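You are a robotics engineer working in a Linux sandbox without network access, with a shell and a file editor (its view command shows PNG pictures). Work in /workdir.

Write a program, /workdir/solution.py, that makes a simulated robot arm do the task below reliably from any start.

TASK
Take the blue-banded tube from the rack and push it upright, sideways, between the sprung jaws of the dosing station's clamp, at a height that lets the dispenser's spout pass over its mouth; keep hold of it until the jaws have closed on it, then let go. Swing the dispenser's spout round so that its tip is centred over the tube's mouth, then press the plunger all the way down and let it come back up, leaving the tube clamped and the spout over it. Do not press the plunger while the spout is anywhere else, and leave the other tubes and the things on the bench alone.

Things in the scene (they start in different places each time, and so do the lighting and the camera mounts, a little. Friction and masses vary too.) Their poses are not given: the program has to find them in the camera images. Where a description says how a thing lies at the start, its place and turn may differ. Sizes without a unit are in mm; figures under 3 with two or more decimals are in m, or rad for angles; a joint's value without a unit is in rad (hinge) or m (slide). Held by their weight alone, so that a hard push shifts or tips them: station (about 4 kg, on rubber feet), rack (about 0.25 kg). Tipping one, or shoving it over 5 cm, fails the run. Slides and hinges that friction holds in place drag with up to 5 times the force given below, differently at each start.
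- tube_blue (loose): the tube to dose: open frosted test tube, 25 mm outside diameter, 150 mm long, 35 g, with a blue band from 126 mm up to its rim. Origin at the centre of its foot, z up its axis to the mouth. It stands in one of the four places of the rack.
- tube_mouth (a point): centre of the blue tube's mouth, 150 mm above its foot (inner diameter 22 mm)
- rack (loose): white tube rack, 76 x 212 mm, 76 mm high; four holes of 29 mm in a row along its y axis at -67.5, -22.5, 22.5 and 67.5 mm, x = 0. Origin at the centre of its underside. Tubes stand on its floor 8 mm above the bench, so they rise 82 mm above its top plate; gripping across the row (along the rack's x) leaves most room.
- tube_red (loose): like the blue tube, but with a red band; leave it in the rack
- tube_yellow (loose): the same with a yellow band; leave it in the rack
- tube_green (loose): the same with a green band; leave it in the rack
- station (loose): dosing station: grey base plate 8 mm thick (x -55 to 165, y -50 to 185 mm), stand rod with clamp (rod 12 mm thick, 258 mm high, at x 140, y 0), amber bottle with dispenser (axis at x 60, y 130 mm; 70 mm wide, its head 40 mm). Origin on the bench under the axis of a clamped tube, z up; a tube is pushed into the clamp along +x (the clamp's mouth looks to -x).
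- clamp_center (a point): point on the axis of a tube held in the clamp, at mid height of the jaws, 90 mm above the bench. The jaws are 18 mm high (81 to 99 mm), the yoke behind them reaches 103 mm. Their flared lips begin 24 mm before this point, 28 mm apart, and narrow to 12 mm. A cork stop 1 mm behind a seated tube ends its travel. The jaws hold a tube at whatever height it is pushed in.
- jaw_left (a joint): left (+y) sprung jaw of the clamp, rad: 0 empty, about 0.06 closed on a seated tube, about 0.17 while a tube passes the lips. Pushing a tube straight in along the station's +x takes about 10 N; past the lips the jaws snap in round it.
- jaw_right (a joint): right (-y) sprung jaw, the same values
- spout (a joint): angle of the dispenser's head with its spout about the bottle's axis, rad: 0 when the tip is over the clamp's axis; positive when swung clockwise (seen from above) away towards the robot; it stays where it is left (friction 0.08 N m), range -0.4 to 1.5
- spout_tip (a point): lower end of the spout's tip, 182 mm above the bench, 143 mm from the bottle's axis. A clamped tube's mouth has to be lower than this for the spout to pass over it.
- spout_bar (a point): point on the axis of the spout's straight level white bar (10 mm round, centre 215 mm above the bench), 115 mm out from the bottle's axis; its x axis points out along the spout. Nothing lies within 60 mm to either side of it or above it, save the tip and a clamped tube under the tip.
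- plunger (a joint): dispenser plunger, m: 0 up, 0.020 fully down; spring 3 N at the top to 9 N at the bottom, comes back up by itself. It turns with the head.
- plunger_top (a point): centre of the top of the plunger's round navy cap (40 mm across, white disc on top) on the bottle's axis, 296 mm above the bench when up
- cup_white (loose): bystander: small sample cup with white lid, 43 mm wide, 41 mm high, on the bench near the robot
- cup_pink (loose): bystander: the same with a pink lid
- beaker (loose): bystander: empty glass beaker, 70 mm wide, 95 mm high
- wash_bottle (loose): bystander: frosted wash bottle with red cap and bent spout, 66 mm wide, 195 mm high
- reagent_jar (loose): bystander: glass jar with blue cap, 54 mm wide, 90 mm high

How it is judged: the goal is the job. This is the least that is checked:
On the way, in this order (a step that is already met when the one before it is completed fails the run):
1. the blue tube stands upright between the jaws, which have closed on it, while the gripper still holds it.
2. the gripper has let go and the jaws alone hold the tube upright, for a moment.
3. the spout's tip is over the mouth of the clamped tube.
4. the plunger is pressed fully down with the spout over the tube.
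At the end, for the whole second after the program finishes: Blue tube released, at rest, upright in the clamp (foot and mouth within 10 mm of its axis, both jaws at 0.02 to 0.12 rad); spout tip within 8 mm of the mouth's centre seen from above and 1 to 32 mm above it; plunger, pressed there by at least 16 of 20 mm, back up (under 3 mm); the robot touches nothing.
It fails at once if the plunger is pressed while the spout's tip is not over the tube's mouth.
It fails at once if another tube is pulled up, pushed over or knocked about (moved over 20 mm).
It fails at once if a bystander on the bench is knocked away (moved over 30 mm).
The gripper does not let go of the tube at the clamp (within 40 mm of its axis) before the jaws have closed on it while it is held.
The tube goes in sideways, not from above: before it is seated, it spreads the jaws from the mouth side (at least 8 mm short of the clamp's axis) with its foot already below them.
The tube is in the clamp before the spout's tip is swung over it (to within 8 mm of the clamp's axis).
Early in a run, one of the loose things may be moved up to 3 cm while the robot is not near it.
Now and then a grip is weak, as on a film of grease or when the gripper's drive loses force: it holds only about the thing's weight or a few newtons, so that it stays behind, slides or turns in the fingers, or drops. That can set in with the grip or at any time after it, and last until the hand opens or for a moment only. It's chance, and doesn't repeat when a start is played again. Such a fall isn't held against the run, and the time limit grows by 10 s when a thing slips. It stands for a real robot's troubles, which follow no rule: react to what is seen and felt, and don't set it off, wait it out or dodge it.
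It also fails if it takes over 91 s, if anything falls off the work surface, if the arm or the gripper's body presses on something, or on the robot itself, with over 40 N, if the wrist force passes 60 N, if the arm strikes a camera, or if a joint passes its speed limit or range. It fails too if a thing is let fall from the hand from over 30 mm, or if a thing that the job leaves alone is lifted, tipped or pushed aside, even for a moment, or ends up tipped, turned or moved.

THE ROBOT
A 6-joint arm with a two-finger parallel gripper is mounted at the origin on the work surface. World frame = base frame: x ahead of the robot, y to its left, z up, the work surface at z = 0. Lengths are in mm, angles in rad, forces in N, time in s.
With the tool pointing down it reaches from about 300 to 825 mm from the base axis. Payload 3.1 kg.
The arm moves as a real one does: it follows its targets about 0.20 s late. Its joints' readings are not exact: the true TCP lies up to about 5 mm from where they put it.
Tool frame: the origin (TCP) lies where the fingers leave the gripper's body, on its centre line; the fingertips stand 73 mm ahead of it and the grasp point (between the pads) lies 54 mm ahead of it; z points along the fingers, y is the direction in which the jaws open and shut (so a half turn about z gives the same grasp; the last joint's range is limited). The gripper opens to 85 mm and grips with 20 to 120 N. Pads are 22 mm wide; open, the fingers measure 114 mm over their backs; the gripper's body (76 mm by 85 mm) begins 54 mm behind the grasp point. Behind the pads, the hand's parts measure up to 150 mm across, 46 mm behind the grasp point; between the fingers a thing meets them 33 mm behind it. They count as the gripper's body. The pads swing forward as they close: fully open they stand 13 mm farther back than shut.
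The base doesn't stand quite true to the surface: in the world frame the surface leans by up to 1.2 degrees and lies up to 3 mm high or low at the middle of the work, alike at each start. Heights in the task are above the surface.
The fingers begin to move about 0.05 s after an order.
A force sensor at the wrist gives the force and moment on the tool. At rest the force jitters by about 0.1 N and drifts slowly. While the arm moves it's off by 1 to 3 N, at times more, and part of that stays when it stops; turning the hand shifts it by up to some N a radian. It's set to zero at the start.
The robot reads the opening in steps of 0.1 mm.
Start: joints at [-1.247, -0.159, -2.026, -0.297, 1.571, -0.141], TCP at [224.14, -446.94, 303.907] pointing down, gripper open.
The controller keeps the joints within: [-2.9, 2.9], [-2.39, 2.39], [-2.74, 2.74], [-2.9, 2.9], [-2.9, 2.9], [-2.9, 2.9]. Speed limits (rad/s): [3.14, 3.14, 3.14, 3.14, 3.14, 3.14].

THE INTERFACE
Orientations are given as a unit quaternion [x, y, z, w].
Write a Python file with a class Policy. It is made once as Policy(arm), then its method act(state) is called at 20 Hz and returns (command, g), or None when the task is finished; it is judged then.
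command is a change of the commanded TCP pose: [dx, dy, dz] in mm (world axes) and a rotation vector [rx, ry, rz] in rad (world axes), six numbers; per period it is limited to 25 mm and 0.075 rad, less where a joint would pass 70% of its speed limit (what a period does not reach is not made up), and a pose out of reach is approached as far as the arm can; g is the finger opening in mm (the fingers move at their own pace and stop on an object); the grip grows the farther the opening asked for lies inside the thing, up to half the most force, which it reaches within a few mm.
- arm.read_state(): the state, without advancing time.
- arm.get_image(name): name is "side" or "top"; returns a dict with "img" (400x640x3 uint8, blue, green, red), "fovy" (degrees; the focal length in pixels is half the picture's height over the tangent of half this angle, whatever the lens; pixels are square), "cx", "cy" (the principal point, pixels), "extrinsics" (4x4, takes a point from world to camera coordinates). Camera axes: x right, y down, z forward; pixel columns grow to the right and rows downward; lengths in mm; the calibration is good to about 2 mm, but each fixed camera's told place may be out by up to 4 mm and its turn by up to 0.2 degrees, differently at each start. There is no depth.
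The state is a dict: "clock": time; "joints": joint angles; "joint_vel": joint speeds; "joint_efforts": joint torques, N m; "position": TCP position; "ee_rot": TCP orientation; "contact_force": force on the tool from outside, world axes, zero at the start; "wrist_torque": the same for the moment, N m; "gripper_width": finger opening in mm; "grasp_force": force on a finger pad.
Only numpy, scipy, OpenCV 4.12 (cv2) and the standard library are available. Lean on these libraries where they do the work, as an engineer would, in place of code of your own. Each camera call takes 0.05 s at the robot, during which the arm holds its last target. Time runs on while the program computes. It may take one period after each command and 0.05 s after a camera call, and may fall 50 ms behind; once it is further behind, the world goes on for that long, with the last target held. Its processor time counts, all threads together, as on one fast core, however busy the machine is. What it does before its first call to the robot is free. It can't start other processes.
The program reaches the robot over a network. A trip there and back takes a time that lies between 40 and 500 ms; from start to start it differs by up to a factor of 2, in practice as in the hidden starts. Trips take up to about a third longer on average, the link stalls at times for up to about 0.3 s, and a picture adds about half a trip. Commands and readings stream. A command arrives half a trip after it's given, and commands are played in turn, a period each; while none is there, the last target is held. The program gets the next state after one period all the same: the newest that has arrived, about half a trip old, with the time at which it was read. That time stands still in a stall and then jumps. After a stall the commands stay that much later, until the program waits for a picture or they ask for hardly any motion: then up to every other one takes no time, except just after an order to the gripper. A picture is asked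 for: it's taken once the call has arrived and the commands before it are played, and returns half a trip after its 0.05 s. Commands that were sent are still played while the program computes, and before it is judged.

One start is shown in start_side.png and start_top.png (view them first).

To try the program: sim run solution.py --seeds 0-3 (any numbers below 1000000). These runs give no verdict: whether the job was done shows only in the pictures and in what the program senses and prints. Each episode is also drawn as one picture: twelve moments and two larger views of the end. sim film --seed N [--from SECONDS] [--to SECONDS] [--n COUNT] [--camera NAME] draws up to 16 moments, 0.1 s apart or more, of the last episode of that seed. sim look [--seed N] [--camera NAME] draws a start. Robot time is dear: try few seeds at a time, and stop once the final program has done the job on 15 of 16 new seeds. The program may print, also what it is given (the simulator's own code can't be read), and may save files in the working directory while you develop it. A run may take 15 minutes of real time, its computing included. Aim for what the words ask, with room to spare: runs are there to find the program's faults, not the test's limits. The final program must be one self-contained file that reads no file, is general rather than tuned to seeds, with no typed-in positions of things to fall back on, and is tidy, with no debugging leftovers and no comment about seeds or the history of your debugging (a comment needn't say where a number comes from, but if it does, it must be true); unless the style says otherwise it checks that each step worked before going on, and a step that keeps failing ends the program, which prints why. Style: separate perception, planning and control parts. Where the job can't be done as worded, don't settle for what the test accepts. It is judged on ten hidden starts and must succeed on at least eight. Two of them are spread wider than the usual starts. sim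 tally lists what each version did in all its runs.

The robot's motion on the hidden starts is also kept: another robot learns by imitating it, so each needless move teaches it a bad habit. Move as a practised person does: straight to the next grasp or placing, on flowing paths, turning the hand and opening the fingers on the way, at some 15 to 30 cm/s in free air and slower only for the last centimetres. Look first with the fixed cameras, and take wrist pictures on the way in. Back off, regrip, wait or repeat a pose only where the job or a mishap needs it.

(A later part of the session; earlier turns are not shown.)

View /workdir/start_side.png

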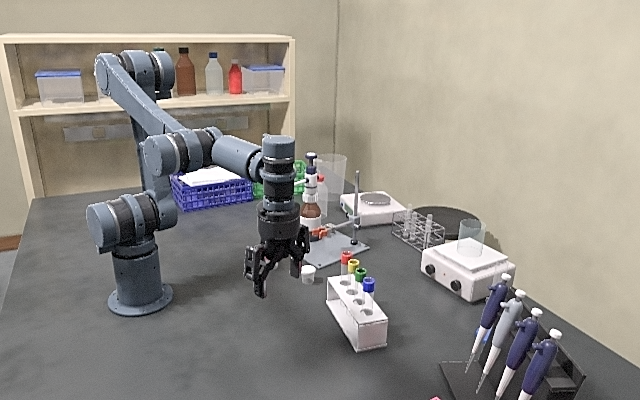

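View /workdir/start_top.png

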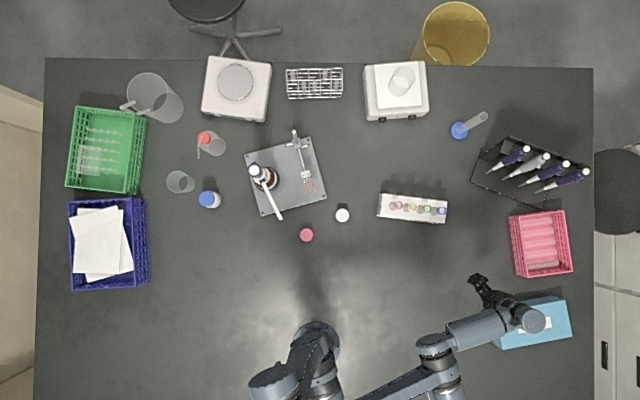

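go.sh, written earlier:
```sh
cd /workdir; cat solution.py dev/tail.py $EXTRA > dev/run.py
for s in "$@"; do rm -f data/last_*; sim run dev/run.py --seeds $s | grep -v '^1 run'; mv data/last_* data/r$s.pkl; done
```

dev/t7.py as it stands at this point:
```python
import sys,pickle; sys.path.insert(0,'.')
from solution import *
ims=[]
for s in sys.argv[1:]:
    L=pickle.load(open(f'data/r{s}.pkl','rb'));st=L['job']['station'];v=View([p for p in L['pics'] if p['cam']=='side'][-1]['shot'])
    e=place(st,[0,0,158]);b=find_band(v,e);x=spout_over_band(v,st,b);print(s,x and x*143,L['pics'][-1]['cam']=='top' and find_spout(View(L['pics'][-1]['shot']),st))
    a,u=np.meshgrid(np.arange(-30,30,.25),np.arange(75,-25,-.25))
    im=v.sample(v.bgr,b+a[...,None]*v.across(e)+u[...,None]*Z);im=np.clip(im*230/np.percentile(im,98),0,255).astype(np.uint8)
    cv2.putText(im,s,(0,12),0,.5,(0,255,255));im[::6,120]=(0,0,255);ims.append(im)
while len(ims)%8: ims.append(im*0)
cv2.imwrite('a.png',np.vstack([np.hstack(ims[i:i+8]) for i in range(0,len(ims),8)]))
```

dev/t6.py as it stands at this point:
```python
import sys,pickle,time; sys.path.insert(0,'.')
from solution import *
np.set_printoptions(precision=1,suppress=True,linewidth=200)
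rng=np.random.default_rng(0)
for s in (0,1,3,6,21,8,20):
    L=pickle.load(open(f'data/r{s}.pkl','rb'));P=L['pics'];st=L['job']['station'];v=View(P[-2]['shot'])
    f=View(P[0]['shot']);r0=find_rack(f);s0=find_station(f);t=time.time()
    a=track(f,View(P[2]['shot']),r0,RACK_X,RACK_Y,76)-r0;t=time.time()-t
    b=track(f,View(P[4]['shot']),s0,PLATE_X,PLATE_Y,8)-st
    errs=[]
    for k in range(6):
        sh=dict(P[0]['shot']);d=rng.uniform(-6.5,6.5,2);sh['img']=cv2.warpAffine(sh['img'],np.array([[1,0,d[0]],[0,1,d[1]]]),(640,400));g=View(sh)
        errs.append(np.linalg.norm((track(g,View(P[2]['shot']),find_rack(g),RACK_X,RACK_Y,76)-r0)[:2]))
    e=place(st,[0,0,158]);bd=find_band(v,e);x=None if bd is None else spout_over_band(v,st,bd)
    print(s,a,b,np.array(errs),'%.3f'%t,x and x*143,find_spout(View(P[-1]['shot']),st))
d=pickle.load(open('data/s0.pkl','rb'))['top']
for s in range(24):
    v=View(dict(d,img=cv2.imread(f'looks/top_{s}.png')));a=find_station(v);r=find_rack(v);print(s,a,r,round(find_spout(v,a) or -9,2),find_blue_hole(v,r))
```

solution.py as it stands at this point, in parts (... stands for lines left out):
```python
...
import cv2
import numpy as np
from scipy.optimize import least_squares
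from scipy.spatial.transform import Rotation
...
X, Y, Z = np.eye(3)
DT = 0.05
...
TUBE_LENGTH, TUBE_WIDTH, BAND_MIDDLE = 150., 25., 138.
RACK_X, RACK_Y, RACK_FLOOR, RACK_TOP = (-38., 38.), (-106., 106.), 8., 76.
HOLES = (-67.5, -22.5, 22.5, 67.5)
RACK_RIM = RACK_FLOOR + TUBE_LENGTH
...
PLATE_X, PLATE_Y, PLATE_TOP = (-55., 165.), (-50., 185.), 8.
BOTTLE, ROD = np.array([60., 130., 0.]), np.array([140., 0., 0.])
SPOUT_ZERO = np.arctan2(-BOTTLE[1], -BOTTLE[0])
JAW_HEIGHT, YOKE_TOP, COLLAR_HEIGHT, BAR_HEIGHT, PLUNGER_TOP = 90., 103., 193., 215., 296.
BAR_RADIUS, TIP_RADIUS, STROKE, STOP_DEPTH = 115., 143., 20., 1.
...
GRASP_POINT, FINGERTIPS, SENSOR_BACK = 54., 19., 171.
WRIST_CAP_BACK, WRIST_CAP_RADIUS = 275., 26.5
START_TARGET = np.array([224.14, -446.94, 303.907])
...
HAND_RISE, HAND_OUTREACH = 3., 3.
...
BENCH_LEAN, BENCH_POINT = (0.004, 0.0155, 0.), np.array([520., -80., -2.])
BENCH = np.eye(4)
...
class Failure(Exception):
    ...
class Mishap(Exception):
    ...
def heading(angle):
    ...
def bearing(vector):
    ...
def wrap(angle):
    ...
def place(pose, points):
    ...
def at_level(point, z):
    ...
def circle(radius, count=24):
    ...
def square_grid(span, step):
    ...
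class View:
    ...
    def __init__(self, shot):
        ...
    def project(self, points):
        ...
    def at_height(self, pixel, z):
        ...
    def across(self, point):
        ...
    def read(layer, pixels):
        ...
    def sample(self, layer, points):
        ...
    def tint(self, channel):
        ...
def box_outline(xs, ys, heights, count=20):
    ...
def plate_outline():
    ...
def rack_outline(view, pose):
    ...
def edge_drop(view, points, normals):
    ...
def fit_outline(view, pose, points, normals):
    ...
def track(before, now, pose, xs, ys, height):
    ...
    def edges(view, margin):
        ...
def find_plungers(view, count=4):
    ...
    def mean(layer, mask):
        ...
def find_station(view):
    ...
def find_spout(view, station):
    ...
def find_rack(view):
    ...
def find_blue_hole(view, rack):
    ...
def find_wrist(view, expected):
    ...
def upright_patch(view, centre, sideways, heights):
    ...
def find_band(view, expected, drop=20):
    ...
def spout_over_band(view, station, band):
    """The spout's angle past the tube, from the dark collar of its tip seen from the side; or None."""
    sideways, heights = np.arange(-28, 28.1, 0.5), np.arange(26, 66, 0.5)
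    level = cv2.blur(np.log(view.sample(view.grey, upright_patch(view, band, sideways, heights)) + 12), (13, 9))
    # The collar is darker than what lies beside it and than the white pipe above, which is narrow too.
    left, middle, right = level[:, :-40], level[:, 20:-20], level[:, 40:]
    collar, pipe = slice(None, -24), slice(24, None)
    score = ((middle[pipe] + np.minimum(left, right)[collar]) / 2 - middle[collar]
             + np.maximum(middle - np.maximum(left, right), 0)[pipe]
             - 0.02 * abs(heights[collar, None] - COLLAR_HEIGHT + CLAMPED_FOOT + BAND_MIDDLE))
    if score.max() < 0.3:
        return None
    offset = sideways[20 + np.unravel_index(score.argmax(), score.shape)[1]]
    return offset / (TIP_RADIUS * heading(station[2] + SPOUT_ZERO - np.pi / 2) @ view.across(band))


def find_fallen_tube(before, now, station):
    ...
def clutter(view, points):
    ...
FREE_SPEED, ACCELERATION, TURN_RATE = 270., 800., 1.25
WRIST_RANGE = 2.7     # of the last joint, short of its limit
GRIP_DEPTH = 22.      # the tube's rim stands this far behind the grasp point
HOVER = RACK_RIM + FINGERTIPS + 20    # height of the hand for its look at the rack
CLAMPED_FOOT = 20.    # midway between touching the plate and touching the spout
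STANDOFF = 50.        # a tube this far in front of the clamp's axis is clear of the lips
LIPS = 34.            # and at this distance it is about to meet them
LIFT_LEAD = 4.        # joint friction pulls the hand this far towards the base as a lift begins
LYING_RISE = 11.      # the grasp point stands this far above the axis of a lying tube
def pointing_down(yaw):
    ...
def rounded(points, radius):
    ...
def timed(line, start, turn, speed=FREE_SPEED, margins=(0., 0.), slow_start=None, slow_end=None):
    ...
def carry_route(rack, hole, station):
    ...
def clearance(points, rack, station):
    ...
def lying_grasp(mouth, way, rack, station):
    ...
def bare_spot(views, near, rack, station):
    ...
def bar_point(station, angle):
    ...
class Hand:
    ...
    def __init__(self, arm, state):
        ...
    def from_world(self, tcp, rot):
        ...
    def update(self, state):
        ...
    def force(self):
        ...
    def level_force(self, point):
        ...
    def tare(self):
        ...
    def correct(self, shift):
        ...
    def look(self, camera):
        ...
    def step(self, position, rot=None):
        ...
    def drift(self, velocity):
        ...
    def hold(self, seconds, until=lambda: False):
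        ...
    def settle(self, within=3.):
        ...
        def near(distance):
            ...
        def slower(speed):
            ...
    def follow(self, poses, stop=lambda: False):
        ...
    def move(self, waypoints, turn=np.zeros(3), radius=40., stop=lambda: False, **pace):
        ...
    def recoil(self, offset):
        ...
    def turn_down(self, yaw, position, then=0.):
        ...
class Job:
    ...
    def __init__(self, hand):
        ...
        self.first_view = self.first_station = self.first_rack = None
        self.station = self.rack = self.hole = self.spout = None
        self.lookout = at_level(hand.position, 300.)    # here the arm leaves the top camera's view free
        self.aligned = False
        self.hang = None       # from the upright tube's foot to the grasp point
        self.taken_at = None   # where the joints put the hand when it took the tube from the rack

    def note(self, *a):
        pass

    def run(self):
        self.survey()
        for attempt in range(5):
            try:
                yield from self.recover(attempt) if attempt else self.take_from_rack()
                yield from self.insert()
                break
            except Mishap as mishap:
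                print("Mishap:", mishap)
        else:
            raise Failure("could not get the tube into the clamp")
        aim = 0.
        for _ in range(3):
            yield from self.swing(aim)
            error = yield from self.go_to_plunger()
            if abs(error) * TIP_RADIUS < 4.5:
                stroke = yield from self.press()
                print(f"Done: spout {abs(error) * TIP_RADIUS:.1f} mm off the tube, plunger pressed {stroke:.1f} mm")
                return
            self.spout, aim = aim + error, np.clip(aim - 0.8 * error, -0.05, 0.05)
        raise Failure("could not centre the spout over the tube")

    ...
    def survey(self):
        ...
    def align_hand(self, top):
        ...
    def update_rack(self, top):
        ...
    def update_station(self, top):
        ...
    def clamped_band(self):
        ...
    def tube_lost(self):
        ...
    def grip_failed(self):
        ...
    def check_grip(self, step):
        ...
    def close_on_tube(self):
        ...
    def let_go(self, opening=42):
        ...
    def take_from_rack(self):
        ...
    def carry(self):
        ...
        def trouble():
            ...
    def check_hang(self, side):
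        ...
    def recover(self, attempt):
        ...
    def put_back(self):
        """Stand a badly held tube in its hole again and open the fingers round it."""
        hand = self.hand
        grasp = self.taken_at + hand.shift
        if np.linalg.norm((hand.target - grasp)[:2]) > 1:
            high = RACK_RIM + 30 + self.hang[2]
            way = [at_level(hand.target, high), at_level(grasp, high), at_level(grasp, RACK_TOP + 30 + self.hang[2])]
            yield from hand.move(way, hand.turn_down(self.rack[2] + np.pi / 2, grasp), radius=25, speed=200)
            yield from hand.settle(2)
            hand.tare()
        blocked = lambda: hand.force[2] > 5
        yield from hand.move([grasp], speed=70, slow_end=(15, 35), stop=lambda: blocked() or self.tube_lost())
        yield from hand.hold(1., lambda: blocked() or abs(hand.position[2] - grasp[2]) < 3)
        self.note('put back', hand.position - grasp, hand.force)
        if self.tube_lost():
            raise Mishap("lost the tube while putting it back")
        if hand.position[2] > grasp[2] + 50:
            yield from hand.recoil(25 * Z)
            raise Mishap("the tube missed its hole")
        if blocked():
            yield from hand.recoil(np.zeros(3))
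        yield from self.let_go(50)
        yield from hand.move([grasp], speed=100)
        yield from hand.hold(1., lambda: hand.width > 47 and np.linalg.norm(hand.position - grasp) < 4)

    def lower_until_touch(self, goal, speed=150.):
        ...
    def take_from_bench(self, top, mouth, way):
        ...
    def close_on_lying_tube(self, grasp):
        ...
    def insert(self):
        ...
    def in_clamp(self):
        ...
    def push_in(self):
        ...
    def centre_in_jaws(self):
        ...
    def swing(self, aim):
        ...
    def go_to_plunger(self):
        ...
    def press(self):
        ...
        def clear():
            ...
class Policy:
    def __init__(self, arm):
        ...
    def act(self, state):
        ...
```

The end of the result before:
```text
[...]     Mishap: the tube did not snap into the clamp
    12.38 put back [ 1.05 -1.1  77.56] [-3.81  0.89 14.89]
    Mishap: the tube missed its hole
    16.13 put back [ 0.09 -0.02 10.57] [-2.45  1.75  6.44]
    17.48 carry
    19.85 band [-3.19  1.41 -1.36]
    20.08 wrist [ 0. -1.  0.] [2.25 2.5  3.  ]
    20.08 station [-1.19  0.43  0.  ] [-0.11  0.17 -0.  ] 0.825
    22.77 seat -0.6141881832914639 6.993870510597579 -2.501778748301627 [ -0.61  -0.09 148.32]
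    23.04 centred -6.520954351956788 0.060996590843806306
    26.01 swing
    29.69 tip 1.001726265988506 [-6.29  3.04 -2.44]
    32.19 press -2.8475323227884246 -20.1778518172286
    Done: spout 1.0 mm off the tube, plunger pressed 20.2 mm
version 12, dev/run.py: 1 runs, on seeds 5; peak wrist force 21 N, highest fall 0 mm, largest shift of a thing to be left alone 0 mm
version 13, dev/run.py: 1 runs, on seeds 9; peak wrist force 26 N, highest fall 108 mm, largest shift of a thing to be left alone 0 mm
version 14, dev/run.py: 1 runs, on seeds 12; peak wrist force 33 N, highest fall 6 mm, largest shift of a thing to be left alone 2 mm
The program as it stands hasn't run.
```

```bash
cd /workdir; sed -i 's/aim - 0.8 \* error/aim - 0.4 * error/; s/+ np.maximum(middle - np.maximum(left, right), 0)\[pipe\]/+ np.maximum(middle - np.maximum(left, right), 0)[pipe] \/ 2/; s/hand.move(\[grasp\], speed=70/hand.move([grasp], speed=50/' solution.py; python3 dev/t7.py 20 2 4 7 11 14 18 8 5 9 12; cp solution.py dev/solution_notes.py; python3 - <<'E'
import re
s=open('solution.py').read()
s=s.replace("    def note(self, *a):\n        pass\n\n","")
s=re.sub(r"^ *self\.note\(.*\n","",s,flags=re.M)
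open('solution.py','w').write(s)
E
awk 'length>120{print FILENAME": "FNR}' solution.py; wc -l solution.py; sed -n 1,60p solution.py; sed -n '/- control/,$p' solution.py | head -400
```

```bash
cd /workdir; sed -n '/    # Clamping/,$p' solution.py
```

```text
20 1.5995662872904728 False
2 1.212257621221143 False
4 -1.5047972471671387 False
7 2.048462191834257 False
11 -0.7097425875949841 -0.003339219725337613
14 4.008339212281736 False
18 -0.5003190696100989 False
8 -0.0 False
5 -1.5117415629454227 False
9 -1.013306429453454 False
12 2.003452531977012 False
1005 solution.py
"""Clamp the blue tube in the dosing station, swing the spout over it and dose once.

Perception fits the known shapes of the things to the camera pictures, planning turns the poses
into paths for the hand, control follows them and does the moves that need the force sensor, and
Job runs the steps and checks each. Lengths are in mm; all poses are in the bench frame (z = 0 on
the bench), and the hand's position is that of its grasp point.
"""
import cv2
import numpy as np
from scipy.optimize import least_squares
from scipy.spatial.transform import Rotation

cv2.setNumThreads(1)
X, Y, Z = np.eye(3)
DT = 0.05

# Tube and rack.
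TUBE_LENGTH, TUBE_WIDTH, BAND_MIDDLE = 150., 25., 138.
RACK_X, RACK_Y, RACK_FLOOR, RACK_TOP = (-38., 38.), (-106., 106.), 8., 76.
HOLES = (-67.5, -22.5, 22.5, 67.5)
RACK_RIM = RACK_FLOOR + TUBE_LENGTH

# Station, in its own frame.
PLATE_X, PLATE_Y, PLATE_TOP = (-55., 165.), (-50., 185.), 8.
BOTTLE, ROD = np.array([60., 130., 0.]), np.array([140., 0., 0.])
SPOUT_ZERO = np.arctan2(-BOTTLE[1], -BOTTLE[0])
JAW_HEIGHT, YOKE_TOP, COLLAR_HEIGHT, BAR_HEIGHT, PLUNGER_TOP = 90., 103., 193., 215., 296.
BAR_RADIUS, TIP_RADIUS, STROKE, STOP_DEPTH = 115., 143., 20., 1.

# Hand: grasp point ahead of the TCP, fingertips ahead of that, force sensor and wrist cap behind it.
GRASP_POINT, FINGERTIPS, SENSOR_BACK = 54., 19., 171.
WRIST_CAP_BACK, WRIST_CAP_RADIUS = 275., 26.5
START_TARGET = np.array([224.14, -446.94, 303.907])
# Errors of the joint readings, measured by touch: the fingers stand higher than they say, and
# farther from the base than the wrist cap.
HAND_RISE, HAND_OUTREACH = 3., 3.

# Lean (a rotation vector) and a point of the bench in the robot's frame, measured with the cameras.
BENCH_LEAN, BENCH_POINT = (0.004, 0.0155, 0.), np.array([520., -80., -2.])
BENCH = np.eye(4)
BENCH[:3, :3] = Rotation.from_rotvec(BENCH_LEAN).as_matrix()
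BENCH[:3, 3] = BENCH_POINT - BENCH[:3, :3] @ (BENCH_POINT * [1, 1, 0])


class Failure(Exception):
    """A step that cannot be completed."""


class Mishap(Exception):
    """The tube is lost or badly held; the job can go on after a new grip."""


def heading(angle):
    angle = np.asarray(angle, float)
    return np.stack([np.cos(angle), np.sin(angle), np.zeros_like(angle)], -1)


def bearing(vector):
    return np.arctan2(vector[1], vector[0])

# ---------------------------------------------------------------- control

class Hand:
    """Streams poses to the arm. Methods that move are generators of (command, opening)."""

    def __init__(self, arm, state):
        self.arm = arm
        self.to_world = Rotation.from_matrix(BENCH[:3, :3])
        self.shift = HAND_RISE * Z    # where the hand is, less where the joints put it
        self.zero, self.loads, self.grips = np.zeros((2, 3)), [], []
        self.update(state)
        self.opening = self.width
        self.target, self.target_rot = self.position, self.rot
        if np.linalg.norm(state["position"] - START_TARGET) < 12:
            # The arm starts a little off its first target, and commands are counted from that.
            yaw = bearing(Rotation.from_quat(state["ee_rot"]).apply(X))
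            self.target, self.target_rot = self.from_world(START_TARGET, pointing_down(yaw))

    def from_world(self, tcp, rot):
        rot = self.to_world.inv() * rot
        return self.to_world.inv().apply(tcp - BENCH[:3, 3]) + rot.apply(GRASP_POINT * Z) + self.shift, rot

    def update(self, state):
        self.state = state
        self.position, self.rot = self.from_world(state["position"], Rotation.from_quat(state["ee_rot"]))
        self.width, self.grip = state["gripper_width"], state["grasp_force"]
        self.grips = self.grips[-7:] + [self.grip]
        self.loads = self.loads[-2:] + [self.to_world.inv().apply([state["contact_force"], state["wrist_torque"]])]

    @property
    def force(self):
        return self.loads[-1][0] - self.zero[0]

    def level_force(self, point):
        """The level force that acts at a point below the hand, from the moment, which drifts less."""
        force, moment = self.loads[-1] - self.zero
        lever = (point - self.position + self.rot.apply(SENSOR_BACK * Z)) / 1000
        return (at_level(lever, 0) * force[2] - np.cross(Z, moment)) / lever[2]

    def tare(self):
        self.zero = np.mean(self.loads, 0)

    def correct(self, shift):
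        """Take a measured error of the hand's position into account, without moving."""
        self.shift = self.shift + shift
        self.position, self.target = self.position + shift, self.target + shift

    def look(self, camera):
        view = View(self.arm.get_image(camera))
        self.update(self.arm.read_state())
        return view

    def step(self, position, rot=None):
        rot = self.target_rot if rot is None else rot
        tcp_move = position - self.target - (rot.apply(Z) - self.target_rot.apply(Z)) * GRASP_POINT
        turn = (rot * self.target_rot.inv()).as_rotvec()
        self.target, self.target_rot = position, rot
        yield np.r_[self.to_world.apply(tcp_move), self.to_world.apply(turn)], self.opening

    def drift(self, velocity):
        yield from self.step(self.target + velocity * DT)

    def hold(self, seconds, until=lambda: False):
        """Keep the target for a time; returns True as soon as `until` holds."""
        for _ in range(round(seconds / DT)):
            if until():
                return True
            yield from self.step(self.target)
        return until()

    def settle(self, within=3.):
        """Wait for the arm, which lags its targets, to arrive in free air."""
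        def near(distance):
            return np.linalg.norm(self.position - self.target) < distance

        def slower(speed):
            return abs(self.state["joint_vel"]).max() < speed

        yield from self.hold(1.5, lambda: near(within) and slower(0.03 * within))
        if slower(0.01) and not near(max(within, 4)):
            # The controller has dropped part of a command, so its target is where the arm stands.
            self.target, self.target_rot = self.position, self.rot

    def follow(self, poses, stop=lambda: False):
        """Returns True if the move was cut short by `stop`."""
        for position, rot in poses:
            if stop():
                return True
            yield from self.step(position, rot)
        return False

    def move(self, waypoints, turn=np.zeros(3), radius=40., stop=lambda: False, **pace):
        line = rounded([self.target, *waypoints], radius)
        return (yield from self.follow(timed(line, self.target_rot, turn, **pace), stop))

    def recoil(self, offset):
        """Take back the target, which has run ahead of the arm, after an unforeseen touch."""
        goal = self.position + offset
        while np.linalg.norm(goal - self.target) > 0.01:
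            gap = goal - self.target
            yield from self.step(self.target + gap * min(1, 14 / np.linalg.norm(gap)))

    def turn_down(self, yaw, position, then=0.):
        """The turn that points the hand down at a yaw or its opposite: the least one that the last
        joint allows at a position, also after a further turn by `then`."""
        now = bearing(self.target_rot.apply(Y)) + np.pi / 2
        joint = self.state["joints"][5] + wrap(bearing(position) - bearing(self.position))
        turns = wrap(yaw - now) + np.pi * np.arange(-2, 3)
        excess = np.maximum(abs(joint - turns), abs(joint - turns - then)) - WRIST_RANGE
        turn = turns[np.argmin(abs(turns) + 100 * np.maximum(excess, 0))]
        short = pointing_down(now + turn) * self.target_rot.inv()
        return short.as_rotvec() if abs(turn) < 2.8 else turn * Z


# ---------------------------------------------------------------- the job

class Job:
    """The steps of the job, each with its check."""

    def __init__(self, hand):
        self.hand = hand
        self.first_view = self.first_station = self.first_rack = None
        self.station = self.rack = self.hole = self.spout = None
        self.lookout = at_level(hand.position, 300.)    # here the arm leaves the top camera's view free
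        self.aligned = False
        self.hang = None       # from the upright tube's foot to the grasp point
        self.taken_at = None   # where the joints put the hand when it took the tube from the rack

    def run(self):
        self.survey()
        for attempt in range(5):
            try:
                yield from self.recover(attempt) if attempt else self.take_from_rack()
                yield from self.insert()
                break
            except Mishap as mishap:
                print("Mishap:", mishap)
        else:
            raise Failure("could not get the tube into the clamp")
        aim = 0.
        for _ in range(3):
            yield from self.swing(aim)
            error = yield from self.go_to_plunger()
            if abs(error) * TIP_RADIUS < 4.5:
                stroke = yield from self.press()
                print(f"Done: spout {abs(error) * TIP_RADIUS:.1f} mm off the tube, plunger pressed {stroke:.1f} mm")
                return
            self.spout, aim = aim + error, np.clip(aim - 0.4 * error, -0.05, 0.05)
        raise Failure("could not centre the spout over the tube")

    # Looking.

    def survey(self):
        for _ in range(3):
            top = self.first_view = self.hand.look("top")
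            self.station = self.first_station = find_station(top)
            self.rack = self.first_rack = find_rack(top)
            if self.station is not None and self.rack is not None:
                self.spout, self.hole = find_spout(top, self.station), find_blue_hole(top, self.rack)
                if self.spout is not None and self.hole is not None:
                    return
        raise Failure("cannot find the station, its spout and the blue tube in the rack")

    def align_hand(self, top):
        """Put the hand's position right by where the top camera sees the wrist."""
        hand = self.hand
        cap = hand.position - hand.rot.apply(WRIST_CAP_BACK * Z) - HAND_OUTREACH * heading(bearing(hand.position))
        shift = find_wrist(top, cap)
        if shift is not None:
            hand.correct(shift * (0.5 if self.aligned else 1))    # later sightings are averaged in
            self.aligned = True

    def update_rack(self, top):
        rack = track(self.first_view, top, self.first_rack, RACK_X, RACK_Y, RACK_TOP)
        if np.linalg.norm(rack - self.rack) > 2.5:
            self.rack = rack

    def update_station(self, top):
        guess = track(self.first_view, top, self.first_station, PLATE_X, PLATE_Y, PLATE_TOP)
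        station, support = fit_outline(top, guess, *plate_outline())
        self.station = station if support > 0.3 else find_station(top)
        if self.station is None:
            raise Failure("lost sight of the station")

    def clamped_band(self):
        side = self.hand.look("side")
        band = find_band(side, place(self.station, (CLAMPED_FOOT + BAND_MIDDLE) * Z))
        if band is None:
            raise Failure("the tube is not in the clamp")
        return side, band

    # Fetching the tube.

    def tube_lost(self):
        return self.hand.width < TUBE_WIDTH - 4

    def grip_failed(self):
        return self.tube_lost() or self.hand.grip < 20 or self.hand.width > TUBE_WIDTH + 2.5

    def check_grip(self, step):
        if self.grip_failed():
            raise Mishap(f"{'lost the tube' if self.tube_lost() else 'weak grip'} while {step}")

    def close_on_tube(self):
        hand = self.hand
        hand.opening = 10
        yield from hand.hold(1.5, lambda: hand.width < TUBE_WIDTH + 1.5)
        yield from hand.hold(0.6, lambda: hand.grip > 40 or self.tube_lost())
        self.check_grip("gripping")

    def let_go(self, opening=42):
        hand = self.hand
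        hand.opening = opening
        if not (yield from hand.hold(1.5, lambda: hand.width > TUBE_WIDTH + 4)):
            raise Failure("the fingers do not open")

    def take_from_rack(self):
        hand = self.hand
        hand.opening = 50
        hover = place(self.rack, self.hole * Y + HOVER * Z)
        yield from hand.move([hover], hand.turn_down(self.rack[2] + np.pi / 2, hover))
        yield from hand.settle(2)
        top = hand.look("top")
        self.align_hand(top)
        self.update_rack(top)
        hand.tare()
        grasp = place(self.rack, self.hole * Y + (RACK_RIM - GRIP_DEPTH) * Z)
        if (yield from hand.move([at_level(grasp, HOVER - 14), grasp], radius=15, speed=120,
                                 stop=lambda: hand.force[2] > 7)):
            yield from hand.recoil(20 * Z)
            raise Mishap("the fingers met something above the rack")
        yield from hand.settle(5)
        self.taken_at = grasp - hand.shift
        yield from self.carry()

    def carry(self):
        """Grip the tube, lift it out of the rack and bring it above the front of the clamp."""
        hand = self.hand
        self.hang = (TUBE_LENGTH - GRIP_DEPTH) * Z
        yield from self.close_on_tube()

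        def trouble():
            in_hole = hand.position[2] - self.hang[2] < RACK_TOP - 30
            return self.tube_lost() or (self.grip_failed() and (in_hole or max(hand.grips) < 20))

        route = [foot + self.hang for foot in carry_route(self.rack, self.hole, self.station)]
        if (yield from hand.move(route, hand.turn_down(self.station[2] + np.pi / 2, route[-1]), radius=30,
                                 margins=(85, 0), slow_start=(8, 60), stop=trouble)):
            self.check_grip("carrying")
        yield from hand.settle(3)
        self.check_hang(hand.look("side"))
        top = hand.look("top")
        self.align_hand(top)
        self.update_station(top)

    def check_hang(self, side):
        """Allow for a tube that has slid down between the pads."""
        expected = self.hand.position - self.hang + BAND_MIDDLE * Z
        band = find_band(side, expected, drop=42)
        if band is not None and expected[2] - band[2] > 11:
            self.hang = self.hang + (expected[2] - band[2] - 3) * Z

    # Recovering.

    def recover(self, attempt):
        """Get a good grip on the tube, wherever it is, and bring it above the front of the clamp."""
        hand = self.hand
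        if hand.opening < TUBE_WIDTH and not self.tube_lost():
            if self.taken_at is None:
                raise Failure("cannot get a good grip on the fallen tube")
            yield from self.put_back()
            return (yield from self.carry())
        hand.opening, self.taken_at = 50, None
        hole = place(self.rack, self.hole * Y)
        if attempt < 3 and np.linalg.norm((hand.position - hole)[:2]) < 15:
            yield from hand.move([at_level(hand.target, max(hand.target[2], HOVER + 5))])
            yield from hand.settle(5)
            if find_band(hand.look("side"), hole + (RACK_FLOOR + BAND_MIDDLE) * Z, drop=12) is not None:
                return (yield from self.take_from_rack())
        turn = hand.turn_down(bearing(self.lookout), self.lookout)
        yield from hand.move([at_level(hand.target, max(hand.target[2], self.lookout[2])), self.lookout], turn,
                             margins=(max(0, 220 - hand.target[2]), 0))
        yield from hand.settle(5)
        last = None
        for _ in range(15):
            top = hand.look("top")
            self.update_rack(top)
            self.update_station(top)
            fallen, hole = find_fallen_tube(self.first_view, top, self.station), find_blue_hole(top, self.rack)
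            if fallen is None and hole == self.hole:
                return (yield from self.take_from_rack())
            if fallen is not None and last is not None and np.linalg.norm(fallen[0] - last[0]) < 2:
                return (yield from self.take_from_bench(top, *fallen))
            last = fallen
            yield from hand.hold(0.4)
        raise Failure("cannot find the dropped tube at rest")

    def put_back(self):
        """Stand a badly held tube in its hole again and open the fingers round it."""
        hand = self.hand
        grasp = self.taken_at + hand.shift
        if np.linalg.norm((hand.target - grasp)[:2]) > 1:
            high = RACK_RIM + 30 + self.hang[2]
            way = [at_level(hand.target, high), at_level(grasp, high), at_level(grasp, RACK_TOP + 30 + self.hang[2])]
            yield from hand.move(way, hand.turn_down(self.rack[2] + np.pi / 2, grasp), radius=25, speed=200)
            yield from hand.settle(2)
            hand.tare()
        blocked = lambda: hand.force[2] > 5
        yield from hand.move([grasp], speed=50, slow_end=(15, 35), stop=lambda: blocked() or self.tube_lost())
        yield from hand.hold(1., lambda: blocked() or abs(hand.position[2] - grasp[2]) < 3)
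        if self.tube_lost():
            raise Mishap("lost the tube while putting it back")
        if hand.position[2] > grasp[2] + 50:
            yield from hand.recoil(25 * Z)
            raise Mishap("the tube missed its hole")
        if blocked():
            yield from hand.recoil(np.zeros(3))
        yield from self.let_go(50)
        yield from hand.move([grasp], speed=100)
        yield from hand.hold(1., lambda: hand.width > 47 and np.linalg.norm(hand.position - grasp) < 4)

    def lower_until_touch(self, goal, speed=150.):
        """Go down to a point, slowly at the end; returns True if something is felt on the way."""
        hand = self.hand
        hand.tare()
        touched = lambda: hand.force[2] > 5
        yield from hand.move([goal], speed=speed, slow_end=(25, 35), stop=touched)
        yield from hand.hold(1., lambda: touched() or hand.position[2] - goal[2] < 1.5)
        if not touched():
            return False
        yield from hand.recoil(0.5 * Z)
        return True

    def take_from_bench(self, top, mouth, way):
        """Lay a fallen tube down on a bare spot, take it there with the hand leaning, and stand it up."""
        hand = self.hand
        depth = lying_grasp(mouth, way, self.rack, self.station)
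        if depth is None:
            raise Failure("the fallen tube lies too close to the rack or the station")
        grasp = mouth - depth * heading(way) + LYING_RISE * Z
        hand.opening = 44
        across_arm = wrap(bearing(grasp) + np.pi / 2 - way)
        yield from hand.move([at_level(grasp, self.lookout[2]), at_level(grasp, 110)],
                             hand.turn_down(way, grasp, then=across_arm), margins=(0, 150))
        yield from hand.settle(2)
        views = top, hand.look("top")
        self.align_hand(views[1])
        yield from hand.move([at_level(grasp, 100)])
        yield from self.lower_until_touch(grasp)
        yield from self.close_on_lying_tube(grasp)

        spot = bare_spot(views, grasp, self.rack, self.station)
        laid = place(spot, [-depth, 0, TUBE_WIDTH / 2 + LYING_RISE])
        high = RACK_RIM + 50
        yield from hand.move([at_level(grasp, high), at_level(laid, high), at_level(laid, 80)],
                             (across_arm + wrap(spot[2] - way - across_arm)) * Z, margins=(high - 20, high - 100),
                             radius=30, slow_start=(10, 60), stop=self.tube_lost)
        self.check_grip("moving it to a bare spot")
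        yield from hand.settle(4)
        yield from self.lower_until_touch(laid - 3 * Z)
        yield from self.let_go(36)

        # Leaning 45 degrees towards the mouth now, the hand leans 45 degrees the other way once the tube stands.
        pitch = heading(spot[2] + np.pi / 2)
        grasp = place(spot, [-GRIP_DEPTH, 0, max(hand.target[2], laid[2] - 1)])
        yield from hand.move([hand.target + 5 * Z, grasp + 5 * Z, grasp], np.pi / 4 * pitch, radius=5, speed=100)
        yield from hand.settle(1.5)
        yield from self.close_on_lying_tube(grasp)
        self.hang = place((0, 0, self.station[2]), [0, -LYING_RISE, TUBE_LENGTH - GRIP_DEPTH])
        high += self.hang[2]
        yield from hand.move([at_level(grasp, high)], -np.pi / 2 * pitch, margins=(50, 0), slow_start=(10, 60),
                             stop=self.tube_lost)
        goal = place(self.station, [-STANDOFF, 0, YOKE_TOP + 22]) + self.hang
        yield from hand.move([at_level(goal, high), goal], wrap(self.station[2] + np.pi / 2 - spot[2]) * Z,
                             margins=(0, 50), stop=self.tube_lost)
        yield from hand.settle(2)

    def close_on_lying_tube(self, grasp):
        if self.hand.target[2] > grasp[2] + 8:
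            raise Mishap("the fingers met something above the fallen tube")
        try:
            yield from self.close_on_tube()
        except Mishap:
            yield from self.let_go()
            raise

    # Clamping.

    def insert(self):
        hand = self.hand
        self.check_grip("carrying")
        hand.tare()
        way = [place(self.station, foot) + self.hang for foot in
               ([-STANDOFF, 0, 60], [-LIPS - 8, 0, CLAMPED_FOOT], [-LIPS, 0, CLAMPED_FOOT])]
        stopped = yield from hand.move(way, radius=14, speed=170, slow_end=(12, 40),
                                       stop=lambda: hand.force[2] > 7 or self.grip_failed())
        self.check_grip("lowering it to the clamp")
        if stopped:
            # The tube may hang lower than thought: feel for the plate and keep just above it.
            yield from hand.recoil(6 * Z)
```

```text
    # Clamping.

    def insert(self):
        hand = self.hand
        self.check_grip("carrying")
        hand.tare()
        way = [place(self.station, foot) + self.hang for foot in
               ([-STANDOFF, 0, 60], [-LIPS - 8, 0, CLAMPED_FOOT], [-LIPS, 0, CLAMPED_FOOT])]
        stopped = yield from hand.move(way, radius=14, speed=170, slow_end=(12, 40),
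                                       stop=lambda: hand.force[2] > 7 or self.grip_failed())
        self.check_grip("lowering it to the clamp")
        if stopped:
            # The tube may hang lower than thought: feel for the plate and keep just above it.
            yield from hand.recoil(6 * Z)
            yield from hand.settle(3)
            if (yield from self.lower_until_touch(way[1], speed=35)):
                if hand.target[2] > way[1][2] + 30:
                    raise Mishap("the tube met something in front of the clamp")
                yield from hand.move([hand.target + 8 * Z])
        yield from self.push_in()
        yield from self.centre_in_jaws()
        yield from self.let_go()

    def in_clamp(self):
        """How far the tube is past the clamp's axis, and the force on it ahead and to the left."""
        foot = self.hand.position - self.hang
        into_station = (0, 0, -self.station[2])
        ahead, left, _ = place(into_station, self.hand.level_force(at_level(foot, JAW_HEIGHT)))
        return place(into_station, foot - at_level(self.station, 0))[0], ahead, left

    def push_in(self):
        """Push through the lips, giving way sideways, until the force has dropped and the stop is met."""
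        hand = self.hand
        axis = heading(self.station[2])
        peak, trough = 0., np.inf
        while True:
            depth, ahead, left = self.in_clamp()
            aim = depth + (hand.target - hand.position) @ axis
            if depth < -12:
                peak = max(peak, -ahead)
            else:
                trough = min(trough, -ahead)
            if depth > -7 and peak > trough + 1.5 and -ahead > trough + 3.5:
                break
            if aim > 14 or -ahead > 22 or self.tube_lost() or hand.width > TUBE_WIDTH + 3.5:
                yield from hand.recoil(-(STANDOFF + depth) * axis)
                raise Mishap("the tube did not snap into the clamp")
            dragging = depth < -7 and hand.force[2] > 6
            velocity = [30 if aim < -3 else 8, 2 * np.clip(left, -4, 4), 15 * dragging]
            yield from hand.drift(place((0, 0, self.station[2]), velocity))
        yield from hand.step(hand.target - (aim - depth) * axis)
        hand.correct(np.clip(STOP_DEPTH - depth, -3, 3) * axis)

    def centre_in_jaws(self):
        """Give way until both jaws press alike and the stop is only lightly loaded."""
        hand = self.hand
        rest, calm, first = hand.target, 0, self.in_clamp()[2]
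        for _ in range(60):
            _, ahead, left = self.in_clamp()
            load = np.clip([ahead - np.clip(ahead, -8, 2), left, 0], -3, 3)
            # The arm's joints stick and then overshoot a little, so a force that has changed sides will do.
            calm = calm + 1 if load[0] == 0 and abs(left) < (1 if left * first > 0 else 2) else 0
            if calm > 4:
                return
            give = place((0, 0, self.station[2]), load)
            rest = rest + 1.5 * give * DT
            yield from hand.step(rest + 0.8 * give)
        if abs(left) > 3:
            raise Failure("the tube does not settle between the jaws")

    # Dosing.

    def swing(self, aim):
        """Take the spout's bar loosely between the pads and lead it round to an angle."""
        hand = self.hand
        hand.opening = 42
        bar = bar_point(self.station, self.spout)
        over = bar[2] + 42
        turn = hand.turn_down(self.station[2] + SPOUT_ZERO - self.spout, bar, then=self.spout)
        way = [at_level(hand.target, max(over, hand.target[2])), at_level(bar, max(over, hand.target[2])), bar]
        if (yield from hand.move(way, turn, radius=30, margins=(45, 25), slow_end=(20, 100),
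                                 stop=lambda: hand.force[2] > 15)):
            yield from hand.recoil(20 * Z)
            raise Failure("the fingers met something on the way to the spout")
        yield from hand.settle(10)
        hand.opening = 12
        yield from hand.hold(DT)
        self.clamped_band()
        yield from hand.hold(1., lambda: hand.width < 20)
        end = aim - 1.8 * np.sign(self.spout - aim) / BAR_RADIUS    # the bar trails by its play in the fingers
        arc = bar_point(self.station, np.linspace(self.spout, end, 120))
        yield from hand.follow(timed(arc, hand.target_rot, (self.spout - end) * Z, speed=150, slow_end=(8, 40)))
        yield from hand.settle(2)
        hand.opening = 28
        yield from hand.hold(0.1)

    def go_to_plunger(self):
        """Bring the shut fingers over the plunger; returns the spout's angle off the tube."""
        hand = self.hand
        cap = place(self.station, BOTTLE + (PLUNGER_TOP + FINGERTIPS) * Z)
        line = rounded([hand.target, at_level(hand.target, cap[2] + 28), cap + 28 * Z, cap + 9 * Z], 45)
        for position, rot in timed(line, hand.target_rot, np.zeros(3)):
            if hand.position[2] > BAR_HEIGHT + FINGERTIPS + 15:
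                hand.opening = 0
            yield from hand.step(position, rot)
        yield from hand.settle(8)
        side, band = self.clamped_band()
        error = spout_over_band(side, self.station, band)
        if error is None or abs(error) * TIP_RADIUS > 4.5:
            from_above = find_spout(hand.look("top"), self.station)
            error = error if from_above is None else from_above
        if error is None:
            raise Failure("cannot see whether the spout is over the tube")
        return error

    def press(self):
        """Press down to the hard stop, which is stiffer than the spring, and ride back up."""
        hand = self.hand
        hand.tare()
        cap = place(self.station, BOTTLE + (PLUNGER_TOP + FINGERTIPS) * Z)
        bottom = cap[2] - STROKE
        while hand.force[2] < 13:
            if hand.target[2] < bottom - 20:
                raise Failure("did not reach the plunger's stop")
            yield from hand.drift(-(40 if hand.target[2] > bottom else 9) * Z)
        lowest = followed = hand.position[2]

        def clear():
            nonlocal followed
            if hand.force[2] > 1.5:
                followed = max(followed, hand.position[2])
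            return hand.position[2] > cap[2] + 12

        yield from hand.move([at_level(hand.target, cap[2] + 22)], speed=90, slow_start=(STROKE + 4, 55), stop=clear)
        yield from hand.hold(1.5, clear)
        if lowest > bottom + 5:
            raise Failure("the plunger stopped short of its stroke")
        if followed < lowest + STROKE / 2:
            raise Failure("the plunger did not follow the fingers back up")
        return cap[2] - lowest


class Policy:
    def __init__(self, arm):
        self.arm = arm
        self.hand = self.steps = None

    def act(self, state):
        if self.hand is None:
            self.hand = Hand(self.arm, state)
            self.steps = Job(self.hand).run()
        self.hand.update(state)
        try:
            return next(self.steps, None)
        except Failure as failure:
            print("Stopped:", failure)
            return None
```

```bash
cd /workdir; python3 - <<'E'
for fn in ('solution.py','dev/solution_notes.py'):
    s=open(fn).read()
    def rep(a,b):
        global s
        assert s.count(a)==1,a
        s=s.replace(a,b)
    def sub(a,b,new):
        global s
        i=s.index(a);j=s.index(b,i);s=s[:i]+new+s[j:]
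    sub("    def check_hang","    # Recovering",'''    def hangs_low(self, side):
        """Whether the tube seems to have slid down between the pads."""
        expected = self.hand.position - self.hang + BAND_MIDDLE * Z
        band = find_band(side, expected, drop=42)
        return band is not None and expected[2] - band[2] > 11

''')
    rep('''self.check_hang(hand.look("side"))''','''self.slid = self.hangs_low(hand.look("side"))''')
    rep("        self.aligned = False\n","        self.aligned = self.slid = False\n")
    sub("        stopped = yield from hand.move(way","        yield from self.push_in()",'''        if self.slid:
            yield from hand.move([way[0]], speed=170)
        elif (yield from hand.move(way, radius=14, speed=170, slow_end=(12, 40),
                                   stop=lambda: hand.force[2] > 7 or self.grip_failed())):
            self.check_grip("lowering it to the clamp")
            yield from hand.recoil(6 * Z)
            self.slid = True
        if self.slid:
            # Feel for the plate, and keep the foot just above it.
            yield from hand.settle(3)
            if (yield from self.lower_until_touch(way[1], speed=35)):
                if hand.target[2] > way[1][2] + 34:
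                    raise Mishap("the tube met something in front of the clamp")
                yield from hand.move([hand.target + 8 * Z])
''')
    rep("high = RACK_RIM + 30 + self.hang[2]","high = RACK_RIM + 45 + self.hang[2]")
    rep("at_level(grasp, RACK_TOP + 30 + self.hang[2])","at_level(grasp, RACK_TOP + 50 + self.hang[2])")
    rep("        high += self.hang[2]\n","        self.slid = False\n        high += self.hang[2]\n")
    rep("        blocked = lambda: hand.force[2] > 5\n","\n        def blocked():\n            return hand.force[2] > 5\n\n")
    rep("        touched = lambda: hand.force[2] > 5\n","\n        def touched():\n            return hand.force[2] > 5\n\n")
    open(fn,'w').write(s)
E
sed -i 's/cat solution.py/cat dev\/solution_notes.py/' dev/go.sh
for s in $(seq 24 63); do for c in top side; do p=$(sim look --seed $s --camera $c | sed 's/picture: //'); mv $p looks/${c}_$s.png; done; done
python3 - <<'E'
import sys,pickle; sys.path.insert(0,'.')
from solution import *
np.set_printoptions(precision=2,suppress=True,linewidth=200)
for s in (0,1,2,3,4,5,6,7,9,11,12,14,18,20,21):
    L=pickle.load(open(f'data/r{s}.pkl','rb'));st=L['job']['station'];v=View([p for p in L['pics'] if p['cam']=='side'][-1]['shot'])
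    f=lambda c:v.sample(v.tint(0),upright_patch(v,place(st,c),np.arange(-22,23),np.arange(-32,27))).max()
    print((s,int(v.grey.mean()),int(f([0,0,158])),int(f([70,0,150]))),end=' ')
print('\nside means',sorted(int(cv2.imread(f'looks/side_{s}.png').mean()) for s in range(64)))
d=pickle.load(open('data/s0.pkl','rb'))['top'];ims=[]
for s in range(24,64):
    v=View(dict(d,img=cv2.imread(f'looks/top_{s}.png')));a=find_station(v);r=find_rack(v)
    h=find_blue_hole(v,r);sp=find_spout(v,a)
    if h is None or sp is None: print('FAIL',s,a,r,h,sp);continue
    im=cv2.resize(v.bgr.astype(np.uint8),None,fx=1.25,fy=1.25)
    P=[place(r,h*Y+158*Z),place(a,90*Z),place(a,BOTTLE+143*heading(SPOUT_ZERO-sp)+205*Z)]
    for u in v.project(P): cv2.circle(im,tuple(np.round(u*1.25).astype(int)),7,(0,255,0),1)
    ims.append(im[150:330,270:600])
cv2.imwrite('a.png',np.vstack([np.hstack(ims[i:i+5]) for i in range(0,len(ims)//5*5,5)]))
E
```

View /workdir/a.png

```text
(0, 135, 83, 11) (1, 129, 93, 1) (2, 134, 83, -3) (3, 130, 65, 3) (4, 128, 102, 0) (5, 142, 87, 9) (6, 76, 59, 6) (7, 138, 74, 4) (9, 124, 68, 7) (11, 123, 118, 8) (12, 125, 116, 0) (14, 75, 60, -1) (18, 125, 92, 14) (20, 141, 145, 0) (21, 66, 42, 0) 
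side means [66, 74, 75, 75, 76, 79, 94, 96, 100, 112, 114, 115, 117, 117, 118, 119, 120, 120, 121, 122, 123, 124, 124, 125, 125, 127, 128, 128, 128, 128, 128, 128, 128, 129, 129, 129, 129, 130, 130, 131, 131, 132, 133, 133, 133, 133, 134, 134, 134, 134, 134, 134, 136, 136, 137, 137, 137, 138, 138, 138, 139, 140, 141, 144]
```

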